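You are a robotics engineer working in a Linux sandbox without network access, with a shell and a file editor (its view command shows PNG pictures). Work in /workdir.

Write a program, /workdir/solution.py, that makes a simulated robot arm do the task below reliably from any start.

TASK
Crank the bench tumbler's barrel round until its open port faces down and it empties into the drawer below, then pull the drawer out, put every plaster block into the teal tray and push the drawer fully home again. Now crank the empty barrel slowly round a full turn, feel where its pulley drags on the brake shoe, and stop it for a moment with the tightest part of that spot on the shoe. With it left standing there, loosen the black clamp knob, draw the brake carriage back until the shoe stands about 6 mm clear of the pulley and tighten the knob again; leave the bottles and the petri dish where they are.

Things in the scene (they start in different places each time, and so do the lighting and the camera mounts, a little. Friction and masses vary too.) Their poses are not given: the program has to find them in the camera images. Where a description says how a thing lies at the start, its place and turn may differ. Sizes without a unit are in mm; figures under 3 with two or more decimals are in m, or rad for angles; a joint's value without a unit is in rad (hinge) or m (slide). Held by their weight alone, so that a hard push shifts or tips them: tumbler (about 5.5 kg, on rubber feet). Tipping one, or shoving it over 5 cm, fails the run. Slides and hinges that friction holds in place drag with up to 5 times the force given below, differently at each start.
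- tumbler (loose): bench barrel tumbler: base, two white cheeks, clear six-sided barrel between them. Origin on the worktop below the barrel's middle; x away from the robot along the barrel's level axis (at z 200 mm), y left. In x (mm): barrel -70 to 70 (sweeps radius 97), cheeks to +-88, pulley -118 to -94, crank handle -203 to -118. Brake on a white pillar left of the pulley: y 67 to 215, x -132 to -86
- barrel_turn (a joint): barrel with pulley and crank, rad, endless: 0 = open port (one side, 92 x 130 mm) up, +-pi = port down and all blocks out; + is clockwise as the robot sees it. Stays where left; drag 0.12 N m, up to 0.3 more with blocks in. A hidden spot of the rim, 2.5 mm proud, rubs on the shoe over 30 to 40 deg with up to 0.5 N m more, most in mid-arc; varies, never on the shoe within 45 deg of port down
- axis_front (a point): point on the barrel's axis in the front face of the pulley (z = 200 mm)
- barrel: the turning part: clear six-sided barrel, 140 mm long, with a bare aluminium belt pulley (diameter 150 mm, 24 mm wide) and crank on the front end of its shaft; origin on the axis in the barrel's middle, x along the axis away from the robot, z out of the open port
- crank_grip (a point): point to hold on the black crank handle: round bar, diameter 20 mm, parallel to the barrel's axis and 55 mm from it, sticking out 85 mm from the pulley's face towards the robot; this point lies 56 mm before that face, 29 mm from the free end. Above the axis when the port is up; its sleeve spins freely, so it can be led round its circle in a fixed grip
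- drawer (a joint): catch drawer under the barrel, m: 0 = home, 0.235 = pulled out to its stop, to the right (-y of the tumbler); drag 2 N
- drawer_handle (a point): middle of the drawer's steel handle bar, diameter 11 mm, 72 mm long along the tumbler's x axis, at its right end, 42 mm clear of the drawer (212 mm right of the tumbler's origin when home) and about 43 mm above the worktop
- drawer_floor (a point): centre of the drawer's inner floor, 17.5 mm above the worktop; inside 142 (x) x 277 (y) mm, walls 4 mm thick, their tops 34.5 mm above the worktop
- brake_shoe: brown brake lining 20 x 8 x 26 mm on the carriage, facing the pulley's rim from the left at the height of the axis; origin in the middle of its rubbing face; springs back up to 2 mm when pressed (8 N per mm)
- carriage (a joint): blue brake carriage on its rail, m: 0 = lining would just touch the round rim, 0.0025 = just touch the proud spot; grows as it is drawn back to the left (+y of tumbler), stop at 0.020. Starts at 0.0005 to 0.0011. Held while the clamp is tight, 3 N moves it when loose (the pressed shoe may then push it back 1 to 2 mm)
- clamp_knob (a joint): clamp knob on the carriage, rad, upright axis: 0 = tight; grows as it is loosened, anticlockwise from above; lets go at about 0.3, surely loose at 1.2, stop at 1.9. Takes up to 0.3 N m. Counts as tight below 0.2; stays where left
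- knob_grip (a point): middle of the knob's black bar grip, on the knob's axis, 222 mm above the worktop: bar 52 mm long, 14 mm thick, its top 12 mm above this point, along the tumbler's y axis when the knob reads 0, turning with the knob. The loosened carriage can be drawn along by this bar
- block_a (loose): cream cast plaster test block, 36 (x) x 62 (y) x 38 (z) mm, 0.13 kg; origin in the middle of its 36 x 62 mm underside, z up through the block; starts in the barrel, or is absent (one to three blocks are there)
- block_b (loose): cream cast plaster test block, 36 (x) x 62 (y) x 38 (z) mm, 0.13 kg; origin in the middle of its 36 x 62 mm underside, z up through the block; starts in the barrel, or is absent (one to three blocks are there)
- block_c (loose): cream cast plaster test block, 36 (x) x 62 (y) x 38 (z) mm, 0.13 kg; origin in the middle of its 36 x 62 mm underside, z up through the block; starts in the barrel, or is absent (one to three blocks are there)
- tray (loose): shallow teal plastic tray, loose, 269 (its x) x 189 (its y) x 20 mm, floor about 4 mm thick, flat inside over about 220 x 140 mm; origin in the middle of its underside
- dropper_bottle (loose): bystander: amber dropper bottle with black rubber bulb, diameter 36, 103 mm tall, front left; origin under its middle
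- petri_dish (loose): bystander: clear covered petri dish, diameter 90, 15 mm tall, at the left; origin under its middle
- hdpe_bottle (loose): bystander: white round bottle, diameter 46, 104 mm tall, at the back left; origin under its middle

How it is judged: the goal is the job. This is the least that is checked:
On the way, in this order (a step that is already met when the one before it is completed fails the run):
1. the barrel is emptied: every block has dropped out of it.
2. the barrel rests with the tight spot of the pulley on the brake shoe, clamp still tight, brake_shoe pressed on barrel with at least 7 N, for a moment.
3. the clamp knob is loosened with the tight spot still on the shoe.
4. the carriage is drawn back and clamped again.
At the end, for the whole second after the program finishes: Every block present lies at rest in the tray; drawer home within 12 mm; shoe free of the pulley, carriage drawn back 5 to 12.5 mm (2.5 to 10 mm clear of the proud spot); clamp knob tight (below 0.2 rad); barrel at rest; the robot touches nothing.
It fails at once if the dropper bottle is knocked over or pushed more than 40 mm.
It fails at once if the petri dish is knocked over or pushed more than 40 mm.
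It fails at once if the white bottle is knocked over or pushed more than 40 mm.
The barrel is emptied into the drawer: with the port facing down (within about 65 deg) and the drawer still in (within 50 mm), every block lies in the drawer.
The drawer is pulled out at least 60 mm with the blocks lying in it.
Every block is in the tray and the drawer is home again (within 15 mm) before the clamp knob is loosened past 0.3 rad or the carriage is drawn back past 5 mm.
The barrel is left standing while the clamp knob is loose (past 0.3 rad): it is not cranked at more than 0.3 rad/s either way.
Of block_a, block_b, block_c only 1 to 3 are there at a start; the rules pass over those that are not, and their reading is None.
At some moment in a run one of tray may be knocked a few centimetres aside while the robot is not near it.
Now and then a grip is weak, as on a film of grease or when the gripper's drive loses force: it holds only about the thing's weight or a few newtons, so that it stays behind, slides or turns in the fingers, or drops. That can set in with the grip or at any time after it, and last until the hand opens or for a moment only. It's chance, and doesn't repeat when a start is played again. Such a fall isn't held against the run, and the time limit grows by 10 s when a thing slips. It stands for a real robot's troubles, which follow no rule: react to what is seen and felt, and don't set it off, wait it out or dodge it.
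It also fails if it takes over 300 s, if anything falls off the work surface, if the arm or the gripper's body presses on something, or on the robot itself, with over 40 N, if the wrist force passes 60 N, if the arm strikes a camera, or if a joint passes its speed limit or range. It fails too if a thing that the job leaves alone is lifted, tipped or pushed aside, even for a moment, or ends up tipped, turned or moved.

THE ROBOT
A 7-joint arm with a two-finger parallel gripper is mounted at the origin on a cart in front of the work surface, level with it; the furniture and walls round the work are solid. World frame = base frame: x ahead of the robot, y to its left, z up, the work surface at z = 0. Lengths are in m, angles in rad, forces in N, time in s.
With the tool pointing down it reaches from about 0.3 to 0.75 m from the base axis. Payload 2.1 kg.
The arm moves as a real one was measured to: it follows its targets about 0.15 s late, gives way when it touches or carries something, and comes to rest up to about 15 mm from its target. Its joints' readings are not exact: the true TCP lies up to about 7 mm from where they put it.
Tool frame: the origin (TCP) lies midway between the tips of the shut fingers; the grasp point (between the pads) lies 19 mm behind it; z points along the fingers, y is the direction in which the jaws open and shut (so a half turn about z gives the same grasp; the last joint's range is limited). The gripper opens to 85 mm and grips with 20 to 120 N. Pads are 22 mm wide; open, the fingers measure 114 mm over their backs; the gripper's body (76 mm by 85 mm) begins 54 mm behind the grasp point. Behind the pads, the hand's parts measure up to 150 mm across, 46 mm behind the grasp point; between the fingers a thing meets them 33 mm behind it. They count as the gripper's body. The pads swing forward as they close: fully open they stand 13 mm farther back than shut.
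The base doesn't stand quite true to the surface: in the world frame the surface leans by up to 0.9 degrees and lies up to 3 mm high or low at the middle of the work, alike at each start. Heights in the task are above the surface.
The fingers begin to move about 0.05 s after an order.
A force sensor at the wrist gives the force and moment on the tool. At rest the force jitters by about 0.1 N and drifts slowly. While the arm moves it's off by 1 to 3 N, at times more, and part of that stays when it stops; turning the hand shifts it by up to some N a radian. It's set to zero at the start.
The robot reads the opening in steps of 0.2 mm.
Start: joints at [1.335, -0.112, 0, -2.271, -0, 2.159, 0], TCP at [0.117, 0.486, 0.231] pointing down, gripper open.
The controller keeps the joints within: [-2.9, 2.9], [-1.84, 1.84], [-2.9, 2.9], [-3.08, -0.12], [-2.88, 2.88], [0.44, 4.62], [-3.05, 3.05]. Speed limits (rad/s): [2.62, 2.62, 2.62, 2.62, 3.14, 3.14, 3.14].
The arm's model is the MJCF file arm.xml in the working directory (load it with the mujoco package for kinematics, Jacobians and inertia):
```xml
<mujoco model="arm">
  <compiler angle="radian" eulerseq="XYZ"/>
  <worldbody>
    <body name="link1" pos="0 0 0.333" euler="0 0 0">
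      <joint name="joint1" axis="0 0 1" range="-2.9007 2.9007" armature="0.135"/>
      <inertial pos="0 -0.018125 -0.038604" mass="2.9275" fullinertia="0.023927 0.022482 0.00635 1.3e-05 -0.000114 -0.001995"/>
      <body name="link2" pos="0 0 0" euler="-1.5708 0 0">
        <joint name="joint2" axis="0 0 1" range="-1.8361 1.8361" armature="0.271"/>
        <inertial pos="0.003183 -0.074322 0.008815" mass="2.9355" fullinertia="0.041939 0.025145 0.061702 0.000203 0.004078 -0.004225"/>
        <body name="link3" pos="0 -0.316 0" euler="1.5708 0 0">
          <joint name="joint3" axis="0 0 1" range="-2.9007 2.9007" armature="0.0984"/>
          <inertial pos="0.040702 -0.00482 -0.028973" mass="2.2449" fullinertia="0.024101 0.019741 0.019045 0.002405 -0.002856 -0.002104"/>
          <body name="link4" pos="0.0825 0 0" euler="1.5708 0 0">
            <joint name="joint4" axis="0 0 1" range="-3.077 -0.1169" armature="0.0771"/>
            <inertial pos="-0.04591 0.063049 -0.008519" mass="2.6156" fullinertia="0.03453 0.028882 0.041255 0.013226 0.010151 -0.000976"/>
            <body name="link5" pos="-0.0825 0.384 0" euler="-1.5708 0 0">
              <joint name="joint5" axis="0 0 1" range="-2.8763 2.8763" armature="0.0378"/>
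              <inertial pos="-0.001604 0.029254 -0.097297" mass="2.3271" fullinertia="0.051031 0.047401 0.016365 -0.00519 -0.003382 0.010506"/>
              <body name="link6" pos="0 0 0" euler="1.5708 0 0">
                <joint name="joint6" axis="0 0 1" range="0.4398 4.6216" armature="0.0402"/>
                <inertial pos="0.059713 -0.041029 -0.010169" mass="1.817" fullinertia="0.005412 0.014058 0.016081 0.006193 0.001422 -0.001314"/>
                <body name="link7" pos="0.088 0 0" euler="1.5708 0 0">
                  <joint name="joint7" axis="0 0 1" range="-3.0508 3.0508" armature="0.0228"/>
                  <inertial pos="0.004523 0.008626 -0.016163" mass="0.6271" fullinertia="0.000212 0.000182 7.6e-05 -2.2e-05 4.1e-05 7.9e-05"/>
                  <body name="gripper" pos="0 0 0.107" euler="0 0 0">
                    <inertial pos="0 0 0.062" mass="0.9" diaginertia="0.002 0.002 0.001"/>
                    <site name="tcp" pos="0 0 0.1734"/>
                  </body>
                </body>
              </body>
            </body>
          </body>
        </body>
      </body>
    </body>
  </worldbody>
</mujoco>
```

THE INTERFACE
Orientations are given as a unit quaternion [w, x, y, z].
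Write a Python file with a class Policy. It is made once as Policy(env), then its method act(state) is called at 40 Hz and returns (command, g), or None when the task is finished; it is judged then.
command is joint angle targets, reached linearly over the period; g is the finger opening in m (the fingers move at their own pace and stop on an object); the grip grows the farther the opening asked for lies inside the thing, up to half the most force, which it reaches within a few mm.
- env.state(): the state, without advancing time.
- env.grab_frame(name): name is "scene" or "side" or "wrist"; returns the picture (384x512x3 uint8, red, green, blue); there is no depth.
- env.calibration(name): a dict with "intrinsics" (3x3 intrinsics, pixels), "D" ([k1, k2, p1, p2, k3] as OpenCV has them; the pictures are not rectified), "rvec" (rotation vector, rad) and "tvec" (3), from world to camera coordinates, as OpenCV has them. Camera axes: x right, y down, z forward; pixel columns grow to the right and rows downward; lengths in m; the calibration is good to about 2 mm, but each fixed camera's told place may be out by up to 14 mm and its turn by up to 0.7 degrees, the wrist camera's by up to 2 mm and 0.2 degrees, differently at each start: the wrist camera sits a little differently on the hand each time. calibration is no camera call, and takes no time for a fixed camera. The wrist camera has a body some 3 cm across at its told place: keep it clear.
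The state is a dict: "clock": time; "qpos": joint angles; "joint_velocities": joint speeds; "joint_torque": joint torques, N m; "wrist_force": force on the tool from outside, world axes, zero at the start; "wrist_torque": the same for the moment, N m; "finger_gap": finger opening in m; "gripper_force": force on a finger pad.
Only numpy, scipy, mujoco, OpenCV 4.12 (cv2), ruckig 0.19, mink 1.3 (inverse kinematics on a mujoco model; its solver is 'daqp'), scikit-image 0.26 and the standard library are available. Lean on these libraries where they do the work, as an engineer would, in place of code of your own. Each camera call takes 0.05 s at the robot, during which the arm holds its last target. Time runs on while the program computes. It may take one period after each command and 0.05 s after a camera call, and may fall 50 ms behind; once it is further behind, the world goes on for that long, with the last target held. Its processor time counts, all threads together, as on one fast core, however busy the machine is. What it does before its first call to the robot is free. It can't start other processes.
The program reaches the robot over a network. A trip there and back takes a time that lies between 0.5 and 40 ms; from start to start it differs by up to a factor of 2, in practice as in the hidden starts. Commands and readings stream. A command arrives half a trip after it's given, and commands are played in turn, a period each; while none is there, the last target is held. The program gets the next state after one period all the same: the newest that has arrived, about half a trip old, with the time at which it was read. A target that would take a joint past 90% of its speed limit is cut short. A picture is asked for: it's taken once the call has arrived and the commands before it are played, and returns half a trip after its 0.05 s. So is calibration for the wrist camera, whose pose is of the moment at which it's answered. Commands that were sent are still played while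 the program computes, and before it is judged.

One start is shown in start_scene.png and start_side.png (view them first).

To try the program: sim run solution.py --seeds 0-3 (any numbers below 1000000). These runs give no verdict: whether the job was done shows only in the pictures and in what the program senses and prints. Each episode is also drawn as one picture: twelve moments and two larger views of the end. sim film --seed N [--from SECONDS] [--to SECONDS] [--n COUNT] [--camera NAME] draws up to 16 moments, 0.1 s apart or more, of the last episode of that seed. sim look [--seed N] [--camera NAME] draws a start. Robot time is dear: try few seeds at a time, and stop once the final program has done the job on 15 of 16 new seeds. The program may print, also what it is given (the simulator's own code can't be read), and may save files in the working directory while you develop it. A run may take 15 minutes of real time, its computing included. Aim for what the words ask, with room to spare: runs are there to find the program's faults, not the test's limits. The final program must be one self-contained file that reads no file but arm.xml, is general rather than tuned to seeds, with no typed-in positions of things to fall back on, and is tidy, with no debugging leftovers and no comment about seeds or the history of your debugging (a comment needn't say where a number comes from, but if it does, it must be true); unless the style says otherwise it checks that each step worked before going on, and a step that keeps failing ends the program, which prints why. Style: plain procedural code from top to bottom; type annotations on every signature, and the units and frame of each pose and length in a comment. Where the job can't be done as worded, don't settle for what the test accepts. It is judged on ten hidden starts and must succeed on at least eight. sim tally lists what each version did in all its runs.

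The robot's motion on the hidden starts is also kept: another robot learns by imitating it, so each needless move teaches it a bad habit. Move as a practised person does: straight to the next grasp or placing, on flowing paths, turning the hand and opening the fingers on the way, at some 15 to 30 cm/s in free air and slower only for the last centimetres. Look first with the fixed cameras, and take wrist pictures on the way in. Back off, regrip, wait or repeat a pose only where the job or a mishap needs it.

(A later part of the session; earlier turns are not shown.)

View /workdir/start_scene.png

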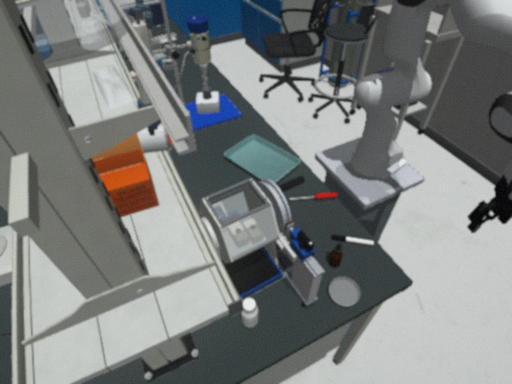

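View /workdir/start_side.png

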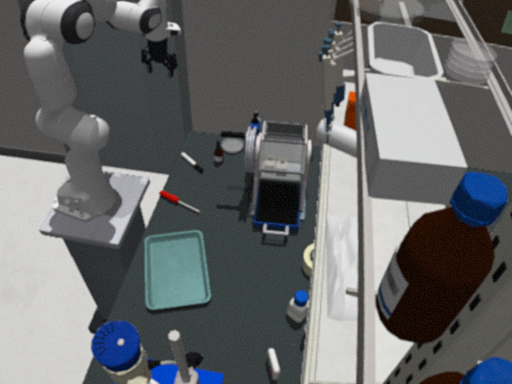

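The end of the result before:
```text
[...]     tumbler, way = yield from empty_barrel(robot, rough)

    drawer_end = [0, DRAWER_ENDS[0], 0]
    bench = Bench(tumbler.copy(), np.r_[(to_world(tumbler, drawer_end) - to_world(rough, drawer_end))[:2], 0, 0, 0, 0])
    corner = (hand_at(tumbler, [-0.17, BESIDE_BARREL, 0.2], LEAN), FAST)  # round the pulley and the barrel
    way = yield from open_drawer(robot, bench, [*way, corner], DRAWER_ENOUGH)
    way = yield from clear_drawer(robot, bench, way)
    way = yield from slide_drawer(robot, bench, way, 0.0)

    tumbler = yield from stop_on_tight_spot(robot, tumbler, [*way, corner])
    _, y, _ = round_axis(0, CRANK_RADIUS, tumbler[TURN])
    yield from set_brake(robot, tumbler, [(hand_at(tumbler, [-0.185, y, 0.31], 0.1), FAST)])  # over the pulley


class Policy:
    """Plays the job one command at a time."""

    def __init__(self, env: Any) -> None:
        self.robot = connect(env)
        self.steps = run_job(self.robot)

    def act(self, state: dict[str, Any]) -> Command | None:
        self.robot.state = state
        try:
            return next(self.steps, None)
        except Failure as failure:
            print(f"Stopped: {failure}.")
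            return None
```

```bash
cd /workdir && sed -n 225,300p src/20_arm.py | head -0; tail -n 75 src/20_arm.py; cat src/30_vision.py
```

```bash
cd /workdir && cat src/40_blocks.py; sed -n 1,150p src/50_job.py
```

```bash
cd /workdir/dev && cat wrap.py show.py common.py; python show.py 08005 24 36
```

```text

def settle(robot: Robot) -> Steps[None]:
    """Let the free hand catch up with its plan, for 0.4 s at most, and zero the load on it."""
    loads = []
    while len(loads) < DELAY or (len(loads) < 16 and np.linalg.norm((felt_pose(robot) - robot.pose)[:3]) > 0.003):
        yield drive(robot, robot.pose)
        loads.append(felt_load(robot))
    robot.tare = robot.tare + np.mean(loads[-3:], axis=0)


def set_fingers(robot: Robot, opening: float) -> Steps[float]:
    """Send the fingers to an opening (m) and return the gap (m) at which they stop."""
    robot.opening = opening
    gaps = []
    while len(gaps) < 8 or (np.ptp(gaps[-3:]) > 0.0003 and len(gaps) < 60):
        yield drive(robot, robot.pose, np.zeros(6))
        gaps.append(robot.state["finger_gap"])
    return gaps[-1]


class Stroke(NamedTuple):
    """What was felt while a part was led along its guide."""
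    trouble: str  # empty if the part arrived
    places: Array  # the guide's coordinate (m or rad) in each period
    drags: Array  # N against the motion in each period


def lead(robot: Robot, guide: Callable[[float], Array], start: float, goal: float, speed: float,
         stray: float, slack: float, seat: float = np.inf) -> Steps[Stroke]:
    """Lead a gripped part along its guide, pushing as hard as its drag asks for.

    guide maps the part's coordinate (m or rad) to a hand pose; speed is in that unit a second. The part has arrived
    within slack (m) of the goal, or close to it at a stop that adds seat (N) to its usual drag. The stroke is broken
    off if the grip gives way, the force grows too large or the hand is more than stray (m) off the guide.
    """
    def tangent(place: float) -> Array:
        return (guide(place + 1e-4) - guide(place - 1e-4)) / 2e-4 * LEVER

    scale, way = float(np.linalg.norm(tangent(start))), np.sign(goal - start)
    shares, _ = ramp(abs(goal - start) * scale, speed * scale, min(0.5, 4 * speed * scale))
    aims = np.r_[start + (goal - start) * shares, np.full(100, goal)]
    shift, width = robot.pose - guide(start), robot.state["finger_gap"]  # shift: how the guide is bent to the part
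    place, effort, places, drags, trouble = start, 0.0, [], [], "it sticks"
    for period, aim in enumerate(aims):
        offset, along = (felt_pose(robot) - guide(place)) * LEVER, tangent(place) / scale
        aside = (offset - offset @ along * along) * [1, 1, 1, 0, 0, 0]
        place += offset @ along / scale
        load = felt_load(robot) / LEVER
        places.append(place)
        drags.append(-way * load @ along)
        if abs(robot.state["finger_gap"] - width) > 0.003 or robot.state["gripper_force"] < 12:
            trouble = "the grip gave way"
            break
        if np.linalg.norm(load[:3]) > MOST_EFFORT:
            trouble = "it takes too much force"
            break
        if np.linalg.norm(aside) > stray:
            trouble = "it slid in the fingers"
            break
        short = way * (goal - place) * scale  # m
        if (period >= len(shares) and short < slack) or (short < 0.012 and drags[-1] > np.median(drags) + seat):
            trouble = ""
            break
        lag = (aims[max(period - DELAY, 0)] - place) * scale
        if period >= len(shares):
            lag = way * max(short, 0.003 if np.isinf(seat) else 0.008)
        effort = np.clip(effort + PERIOD * EFFORT_GAIN * lag, -MOST_EFFORT, MOST_EFFORT)
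        shift += (0.7 * aside - shift) * PERIOD / 0.25
        yield drive(robot, guide(aim) + shift, effort * tangent(aim) / scale * LEVER)
    pose, push = robot.pose, effort * tangent(place) / scale * LEVER
    for share in np.linspace(0, 1, 6)[1:]:
        yield drive(robot, pose + share * (guide(place) + aside - pose), (1 - share) * push)
    return Stroke(trouble, np.array(places), np.array(drags))


# ---------------------------------------------------------------- pictures

DARK, LIGHT, BLUE, TEAL, CREAM = range(5)  # the maps of a view
WRIST_SHIFT = np.array([0, 0.003, 0])  # m, camera frame: mean error of the wrist calibration, measured by touch


class View(NamedTuple):
    """A rectified picture, as maps in which each kind of surface stands out, and its camera."""
    maps: Array  # 5 x rows x columns
    projection: Array  # 3 x 4, world (m) to pixels


def make_view(picture: Array, calibration: dict[str, Array]) -> View:
    """Rectify a picture and split it into maps; the colour maps run from 0 to 1."""
    intrinsics = calibration["intrinsics"]
    rectified = cv2.undistort(picture, intrinsics, calibration["D"]).astype(np.float32)
    red, green, blue = cv2.split(cv2.GaussianBlur(rectified, (0, 0), 0.8))
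    light = np.sqrt((red + green + blue) / 384)
    bluish = np.clip(3 * (blue - red) / (blue + red + 30) - 0.2, 0, 1)
    coolness = (green + blue - 2 * red) / (green + blue + 2 * red + 60)
    teal = np.clip((green - red - np.maximum(blue - green, 0)) / 40, 0, 1)
    cream = np.clip((red - 75) / 40, 0, 1) * np.clip(1.7 - 40 * coolness, 0, 1)
    extrinsics = np.c_[cv2.Rodrigues(calibration["rvec"])[0], calibration["tvec"]]
    return View(np.stack([-light, light, bluish, teal, cream]), intrinsics @ extrinsics)


def look(robot: Robot, camera: str) -> View:
    """Take a picture; the wrist camera must be nearly still."""
    picture, calibration = robot.env.grab_frame(camera), robot.env.calibration(camera)
    return make_view(picture, calibration | {"tvec": calibration["tvec"] + WRIST_SHIFT * (camera == "wrist")})


def pixels(view: View, points: Array) -> Array:
    """Where world points (m) appear in a view."""
    image = points @ view.projection[:, :3].T + view.projection[:, 3]
    return image[..., :2] / image[..., 2:]


def sample(view: View, maps: Array, places: Array) -> Array:
    """Map values at pixel places (n x 2 x m); row i is read from map maps[i]."""
    rows, columns = view.maps.shape[1:]
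    u = np.clip(places[:, 0], 0, columns - 1, dtype=np.float32)
    v = np.clip(places[:, 1], 0, rows - 1, dtype=np.float32) + np.float32(rows * maps[:, None])
    return cv2.remap(view.maps.reshape(-1, columns), u, v, cv2.INTER_LINEAR)


def box(x: tuple[float, float], y: tuple[float, float], z: tuple[float, float]) -> Array:
    """The corners of a box with these extents (m)."""
    return np.array(list(product(x, y, z)))


def disc(centre: tuple[float, float, float], radius: float, axis: int, corners: int = 12) -> Array:
    """A polygon (m) round a centre, square to the x, y or z axis (0, 1, 2)."""
    angles = np.arange(corners) * 2 * np.pi / corners
    return centre + radius * np.roll(np.c_[0 * angles, np.cos(angles), np.sin(angles)], axis, axis=1)


def body_axes(pose: Array) -> Array:
    """A body's axes as columns in the world frame."""
    return Rotation.from_euler("xyz", pose[3:6]).as_matrix()


def to_world(pose: Array, points: Any) -> Array:
    """Points (m) of a body's own frame in the world frame."""
    return np.asarray(points) @ body_axes(pose).T + pose[:3]


def to_body(pose: Array, points: Array) -> Array:
    """World points (m) in a body's own frame."""
    return (points - pose[:3]) @ body_axes(pose)


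def placed(pose: Array, parts: Parts) -> Parts:
    """Parts of a body moved from its own frame to the world frame."""
    axes = body_axes(pose)
    return [(corners @ axes.T + pose[:3], kind) for corners, kind in parts]


class Outline(NamedTuple):
    """Points along the silhouettes of a model's parts."""
    places: Array  # n x 2, pixels
    normals: Array  # n x 2, into the part
    maps: Array  # n
    slopes: Array  # n x 2 x parameters: pixels moved by one unit of each parameter


def outline(view: View, model: Callable[[Array], Parts], values: Array, free: Array) -> Outline:
    """The silhouettes of a model at these parameter values; slopes are worked out for the free parameters."""
    def corners_at(trial: Array) -> Array:
        return pixels(view, np.vstack([corners for corners, _ in model(trial)]))

    corners = corners_at(values)
    slopes = np.zeros((*corners.shape, len(values)))
    for index in np.flatnonzero(free):
        slopes[..., index] = (corners_at(values + 1e-4 * np.eye(len(values))[index]) - corners) / 1e-4
    sides, first = [], 0
    for part, kind in model(values):
        hull = first + cv2.convexHull(corners[first:first + len(part)].astype(np.float32), returnPoints=False).ravel()
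        sides.append(np.c_[hull, np.roll(hull, -1), np.full(len(hull), kind)])
        first += len(part)
    sides = np.vstack(sides)
    counts = np.clip(np.linalg.norm(corners[sides[:, 1]] - corners[sides[:, 0]], axis=1) / 4, 1, 25).astype(int)
    tails, heads, maps = np.repeat(sides, counts, axis=0).T
    shares = np.concatenate([(np.arange(count) + 0.5) / count for count in counts])
    spans = corners[heads] - corners[tails]
    return Outline(corners[tails] + shares[:, None] * spans,
                   spans @ [[0, 1], [-1, 0]] / (np.linalg.norm(spans, axis=1, keepdims=True) + 1e-9), maps,
                   slopes[tails] + shares[:, None, None] * (slopes[heads] - slopes[tails]))


def find_edges(view: View, line: Outline, reach: int) -> tuple[Array, Array]:
    """For each outline point, the pixels along its normal to the best edge within reach, and whether there is one."""
    steps = np.arange(-reach - 2, reach + 3)
    profiles = sample(view, line.maps, line.places[..., None] + steps * line.normals[..., None])
    rises, steps = profiles[:, 2:] - profiles[:, :-2], steps[1:-1]
    best = 1 + np.argmax((rises * (1 - 0.5 * (steps / (reach + 1)) ** 2))[:, 1:-1], axis=1)
    before, peak, after = (rises[np.arange(len(best)), best + side] for side in (-1, 0, 1))
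    inside = np.all((line.places > 6) & (line.places < np.array(view.maps.shape[:0:-1]) - 6), axis=1)
    found = inside & (peak > 0.05) & (peak >= before) & (peak >= after)
    return steps[best] + 0.5 * (before - after) / np.minimum(before - 2 * peak + after, -1e-6), found


def search(view: View, model: Callable[[Array], Parts], values: Array, changes: Array,
           slack: float = 4) -> tuple[Array, float]:
    """Of small changes (one a row) to a model's parameters, the values that put it best on edges, and their score.

    An edge counts if it lies within slack pixels.
    """
    line = outline(view, model, values, changes.any(axis=0))
    moves = line.slopes.astype(np.float32) @ changes.T.astype(np.float32)  # pixels, points x 2 x changes
    inner, outer = (sample(view, line.maps, moves + (line.places + side * line.normals).astype(np.float32)[..., None])
                    for side in (slack, -slack))
    scores = np.clip(inner - outer, -0.2, 0.4).mean(axis=0)
    return values + changes[np.argmax(scores)], float(scores.max())


def refine(view: View, model: Callable[[Array], Parts], values: Array, doubt: Array,
           reaches: tuple[int, ...] = (8, 5, 3, 3)) -> tuple[Array, float]:
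    """Pull a model onto the edges in a view; doubt is how far each parameter may be out.

    Returns the new values and the share of the outline that lies on an edge.
    """
    change, support = np.zeros(len(values)), 0.0
    for reach in reaches:
        line = outline(view, model, values + change * doubt, doubt > 0)
        misses, found = find_edges(view, line, reach)
        slopes, misses = np.einsum("ni,nij->nj", line.normals, line.slopes)[found] * doubt, misses[found]
        step = np.zeros(len(values))
        for spread in reach / np.array([2, 3, 4]):
            weights = 0.1 / (1 + ((misses - slopes @ step) / spread) ** 2) ** 2
            step = np.linalg.solve(slopes.T * weights @ slopes + np.eye(len(values)),
                                   slopes.T @ (weights * misses) - change)
        change += step
        support = np.sum(np.abs(misses - slopes @ step) < 1.3) / len(found)
    return values + change * doubt, float(support)


def shifts(size: int, spans: dict[int, tuple[float, float]]) -> Array:
    """A grid of changes to size parameters: those named in spans by (reach, step), the others not at all."""
    axes = [step * np.arange(-round(reach / step), round(reach / step) + 1) for reach, step in spans.values()]
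    changes = np.zeros((np.prod([len(axis) for axis in axes]), size))
    changes[:, list(spans)] = list(product(*axes))
    return changes


MAP_CELL = 0.003  # m, side of a cell in a top-down map


def match_from_above(view: View, image: Array, height: float, pattern: Callable[[Array, Array], Array],
                     radius: float, yaws: Array) -> tuple[Array, float]:
    """Search the bench within the arm's reach for a flat pattern at a height (m, world).

    pattern gives the weight of each place (x, y in the thing's frame, within radius). Returns the best pose and
    the weighted sum of image there.
    """
    corner = np.array([0.2, -0.65]) - radius  # m, world x and y of the map's first cell
    cells = tuple(int(size) for size in (np.array([0.65, 1.15]) + 2 * radius) / MAP_CELL)
    plane = np.array([[MAP_CELL, 0, corner[0]], [0, MAP_CELL, corner[1]], [0, 0, height], [0, 0, 1]])
    plan = cv2.warpPerspective(image, view.projection @ plane, cells, flags=cv2.INTER_LINEAR | cv2.WARP_INVERSE_MAP)
    half = int(radius / MAP_CELL)
    y, x = np.mgrid[-half:half + 1, -half:half + 1] * MAP_CELL
    best = (np.zeros(6), -np.inf)
    for yaw in yaws:
        template = pattern(x * np.cos(yaw) + y * np.sin(yaw), y * np.cos(yaw) - x * np.sin(yaw))
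        _, score, _, cell = cv2.minMaxLoc(cv2.matchTemplate(plan, template.astype(np.float32), cv2.TM_CCORR))
        if score > best[1]:
            best = (np.r_[corner + (np.array(cell) + half) * MAP_CELL, 0, 0, 0, yaw], score)
    return best


# ---------------------------------------------------------------- the tumbler

# The tumbler's estimate is its pose followed by its four joints. All sizes below: m, tumbler frame.
TURN, DRAWER, CARRIAGE, KNOB = 6, 7, 8, 9
AXIS_HEIGHT, CRANK_RADIUS, CRANK_WIDTH = 0.2, 0.055, 0.020
PULLEY_FACE, CRANK_GRIP, CRANK_END = -0.118, -0.174, -0.203  # x
DRAWER_HALF_WIDTH, DRAWER_ENDS = 0.075, (-0.170, 0.1155)  # outside; x, and y when home
DRAWER_FLOOR, DRAWER_RIM, DRAWER_STOP = 0.0175, 0.0345, 0.235
HANDLE, HANDLE_WIDTH = np.array([0, -0.212, 0.043]), 0.011  # drawer handle when home
KNOB_GRIP, KNOB_WIDTH = np.array([-0.106, 0.149, 0.222]), 0.014  # with the carriage at 0
CARRIAGE_START, PROUD = 0.0008, 0.0025


def round_axis(x: float, radius: float, turn: float) -> tuple[float, float, float]:
    """The point (m, tumbler frame) at a radius from the barrel's axis, turn (rad) clockwise from the top."""
    return x, -radius * np.sin(turn), AXIS_HEIGHT + radius * np.cos(turn)


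def crank_parts(tumbler: Array) -> Parts:
    """The crank handle and the five dark holes in the pulley's face."""
    turn = tumbler[TURN]
    handle = np.vstack([disc(round_axis(x, CRANK_RADIUS, turn), CRANK_WIDTH / 2, 0) for x in (CRANK_END, -0.124)])
    holes = [disc(round_axis(PULLEY_FACE, 0.0424, turn + hole * np.pi / 3), 0.011, 0) for hole in range(1, 6)]
    return placed(tumbler, [(corners, DARK) for corners in [handle, *holes]])


def drawer_parts(tumbler: Array) -> Parts:
    """The blue drawer and its handle bar."""
    slide = np.array([0, -tumbler[DRAWER], 0])
    body = box((-DRAWER_HALF_WIDTH, DRAWER_HALF_WIDTH), DRAWER_ENDS, (0.0128, DRAWER_RIM))
    bar = np.vstack([disc((x, HANDLE[1], HANDLE[2]), HANDLE_WIDTH / 2, 0, 8) for x in (-0.038, 0.038)])
    return placed(tumbler, [(body + slide, BLUE), (bar + slide, LIGHT)])


def brake_parts(tumbler: Array) -> Parts:
    """The blue carriage with its post, and the two dark screws in the pillar under it."""
    slide = np.array([KNOB_GRIP[0], tumbler[CARRIAGE], 0])
    carriage = box((-0.0162, 0.0162), (0.1168, 0.1717), (0.1688, 0.1926))
    post = box((-0.0121, 0.0121), (0.1035, 0.1236), (0.188, 0.214))
    screws = [(disc((-0.120, 0.1768, z), 0.0047, 0, 8), DARK) for z in (0.0504, 0.1103)]
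    return placed(tumbler, [(carriage + slide, BLUE), (post + slide, BLUE), *screws])


def knob_parts(tumbler: Array) -> Parts:
    """The knob's black bar and the white dot on its left end."""
    knob = np.r_[KNOB_GRIP + [0, tumbler[CARRIAGE], 0], 0, 0, tumbler[KNOB]]
    bar = np.vstack([box((-0.007, 0.007), (-0.022, 0.022), (-0.008, 0.007)),
                     box((-0.003, 0.003), (-0.026, 0.026), (-0.008, 0.010))])
    return placed(tumbler, placed(knob, [(bar, DARK), (disc((0, 0.019, 0.0122), 0.0037, 2), LIGHT)]))


def blue_parts(tumbler: Array) -> Parts:
    """The drawer and the carriage, by which the tumbler is first found."""
    return [(corners, kind) for corners, kind in drawer_parts(tumbler) + brake_parts(tumbler) if kind == BLUE]


def front_parts(tumbler: Array) -> Parts:
    """All that shows from in front of the pulley."""
    return crank_parts(tumbler) + brake_parts(tumbler) + drawer_parts(tumbler)


def clamp_parts(tumbler: Array) -> Parts:
    """All that shows from above the knob."""
    return knob_parts(tumbler) + brake_parts(tumbler)[:2]


def doubt_of(place: float, yaw: float, joints: dict[int, float]) -> Array:
    """How far a tumbler estimate may be out: in place (m), in yaw (rad) and in the joints named."""
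    doubt = np.array([place, place, min(place, 0.005), 0.005, 0.005, yaw, 0, 0, 0, 0])
    doubt[list(joints)] = list(joints.values())
    return doubt


def spot_tumbler(view: View) -> Array:
    """A rough tumbler estimate from the side camera, which sees the drawer's blue right end round its dark floor."""
    def drawer_end(x: Array, y: Array) -> Array:
        depth = np.minimum(DRAWER_HALF_WIDTH - np.abs(x), y + 0.06)  # m inside the drawer's outside
        rim, beside = (np.abs(depth) < 0.006) & (y < 0.06), (np.abs(depth) > 0.012) & (depth > -0.025) & (y < 0.06)
        return rim / rim.sum() - beside / beside.sum()

    end, score = match_from_above(view, view.maps[BLUE], DRAWER_RIM, drawer_end, 0.135, np.arange(-0.6, 0.61, 0.06))
    if score < 0.2:
        raise Failure("the side camera does not show the tumbler's drawer")
    tumbler = np.r_[to_world(end, [0, -0.06 - DRAWER_ENDS[0], 0]), end[3:], 0, 0, CARRIAGE_START, 0]
    return search(view, blue_parts, tumbler, shifts(10, {0: (0.03, 0.003), 1: (0.006, 0.003), 5: (0.16, 0.02)}), 2)[0]


def best_angle(view: View, model: Callable[[Array], Parts], tumbler: Array, joint: int, angles: Array) -> Array:
    """The estimate with a hinge at that one of the angles (rad) which fits a view best."""
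    nudges = shifts(10, {0: (0.003, 0.003), 1: (0.006, 0.003)})
    trials = (np.r_[tumbler[:joint], angle, tumbler[joint + 1:]] for angle in angles)
    return max((search(view, model, trial, nudges) for trial in trials), key=lambda found: found[1])[0]


def fit_crank(view: View, tumbler: Array, rough: bool) -> tuple[Array, float]:
    """The tumbler and its crank's angle from a wrist view of the front, and how much of the crank fits."""
    if rough:
        changes = shifts(10, {0: (0.04, 0.005), 1: (0.04, 0.005), 5: (0.105, 0.035)})
        tumbler, _ = search(view, blue_parts, tumbler, changes)
        tumbler, _ = refine(view, blue_parts, tumbler, doubt_of(0.01, 0.04, {}), (10, 6, 4))
    tumbler = best_angle(view, crank_parts, tumbler, TURN, tumbler[TURN] + np.arange(-np.pi, np.pi, np.pi / 21))
    tumbler, _ = refine(view, front_parts, tumbler, doubt_of(0.005, 0.02, {TURN: 0.1}))
    return refine(view, crank_parts, tumbler, doubt_of(0.001, 0.002, {TURN: 0.03}), (3,))


def fit_drawer(view: View, tumbler: Array) -> tuple[Array, float]:
    """The tumbler and the drawer's slide from a wrist view of the drawer, and how much of the drawer fits."""
    def body(values: Array) -> Parts:
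        return drawer_parts(values)[:1]

    moved, _ = search(view, body, tumbler, shifts(10, {0: (0.01, 0.002), DRAWER: (0.05, 0.002)}))
    moved, _ = refine(view, body, moved, doubt_of(0.004, 0.01, {DRAWER: 0.01}), (8, 5))
    return refine(view, drawer_parts, moved, doubt_of(0.002, 0.005, {DRAWER: 0.004}), (3, 3))


def fit_clamp(view: View, tumbler: Array, touched: bool) -> tuple[Array, float]:
    """The brake from a wrist view above it, and how much of it fits.

    While the clamp is untouched its parts tell where the tumbler is; afterwards they tell how the carriage has moved.
    """
    sideways = {CARRIAGE: (0.02, 0.002)} if touched else {0: (0.012, 0.002), 1: (0.012, 0.002)}
    tumbler, _ = search(view, lambda values: brake_parts(values)[:2], tumbler, shifts(10, sideways))
    turned = best_angle(view, knob_parts, tumbler, KNOB, np.arange(-0.1, 2.0, 0.1))[KNOB]
    doubt = doubt_of(0.0001, 0.001, {CARRIAGE: 0.005, KNOB: 0.1}) if touched else doubt_of(0.003, 0.005, {KNOB: 0.1})
    return refine(view, clamp_parts, np.r_[tumbler[:KNOB], turned], doubt)
```

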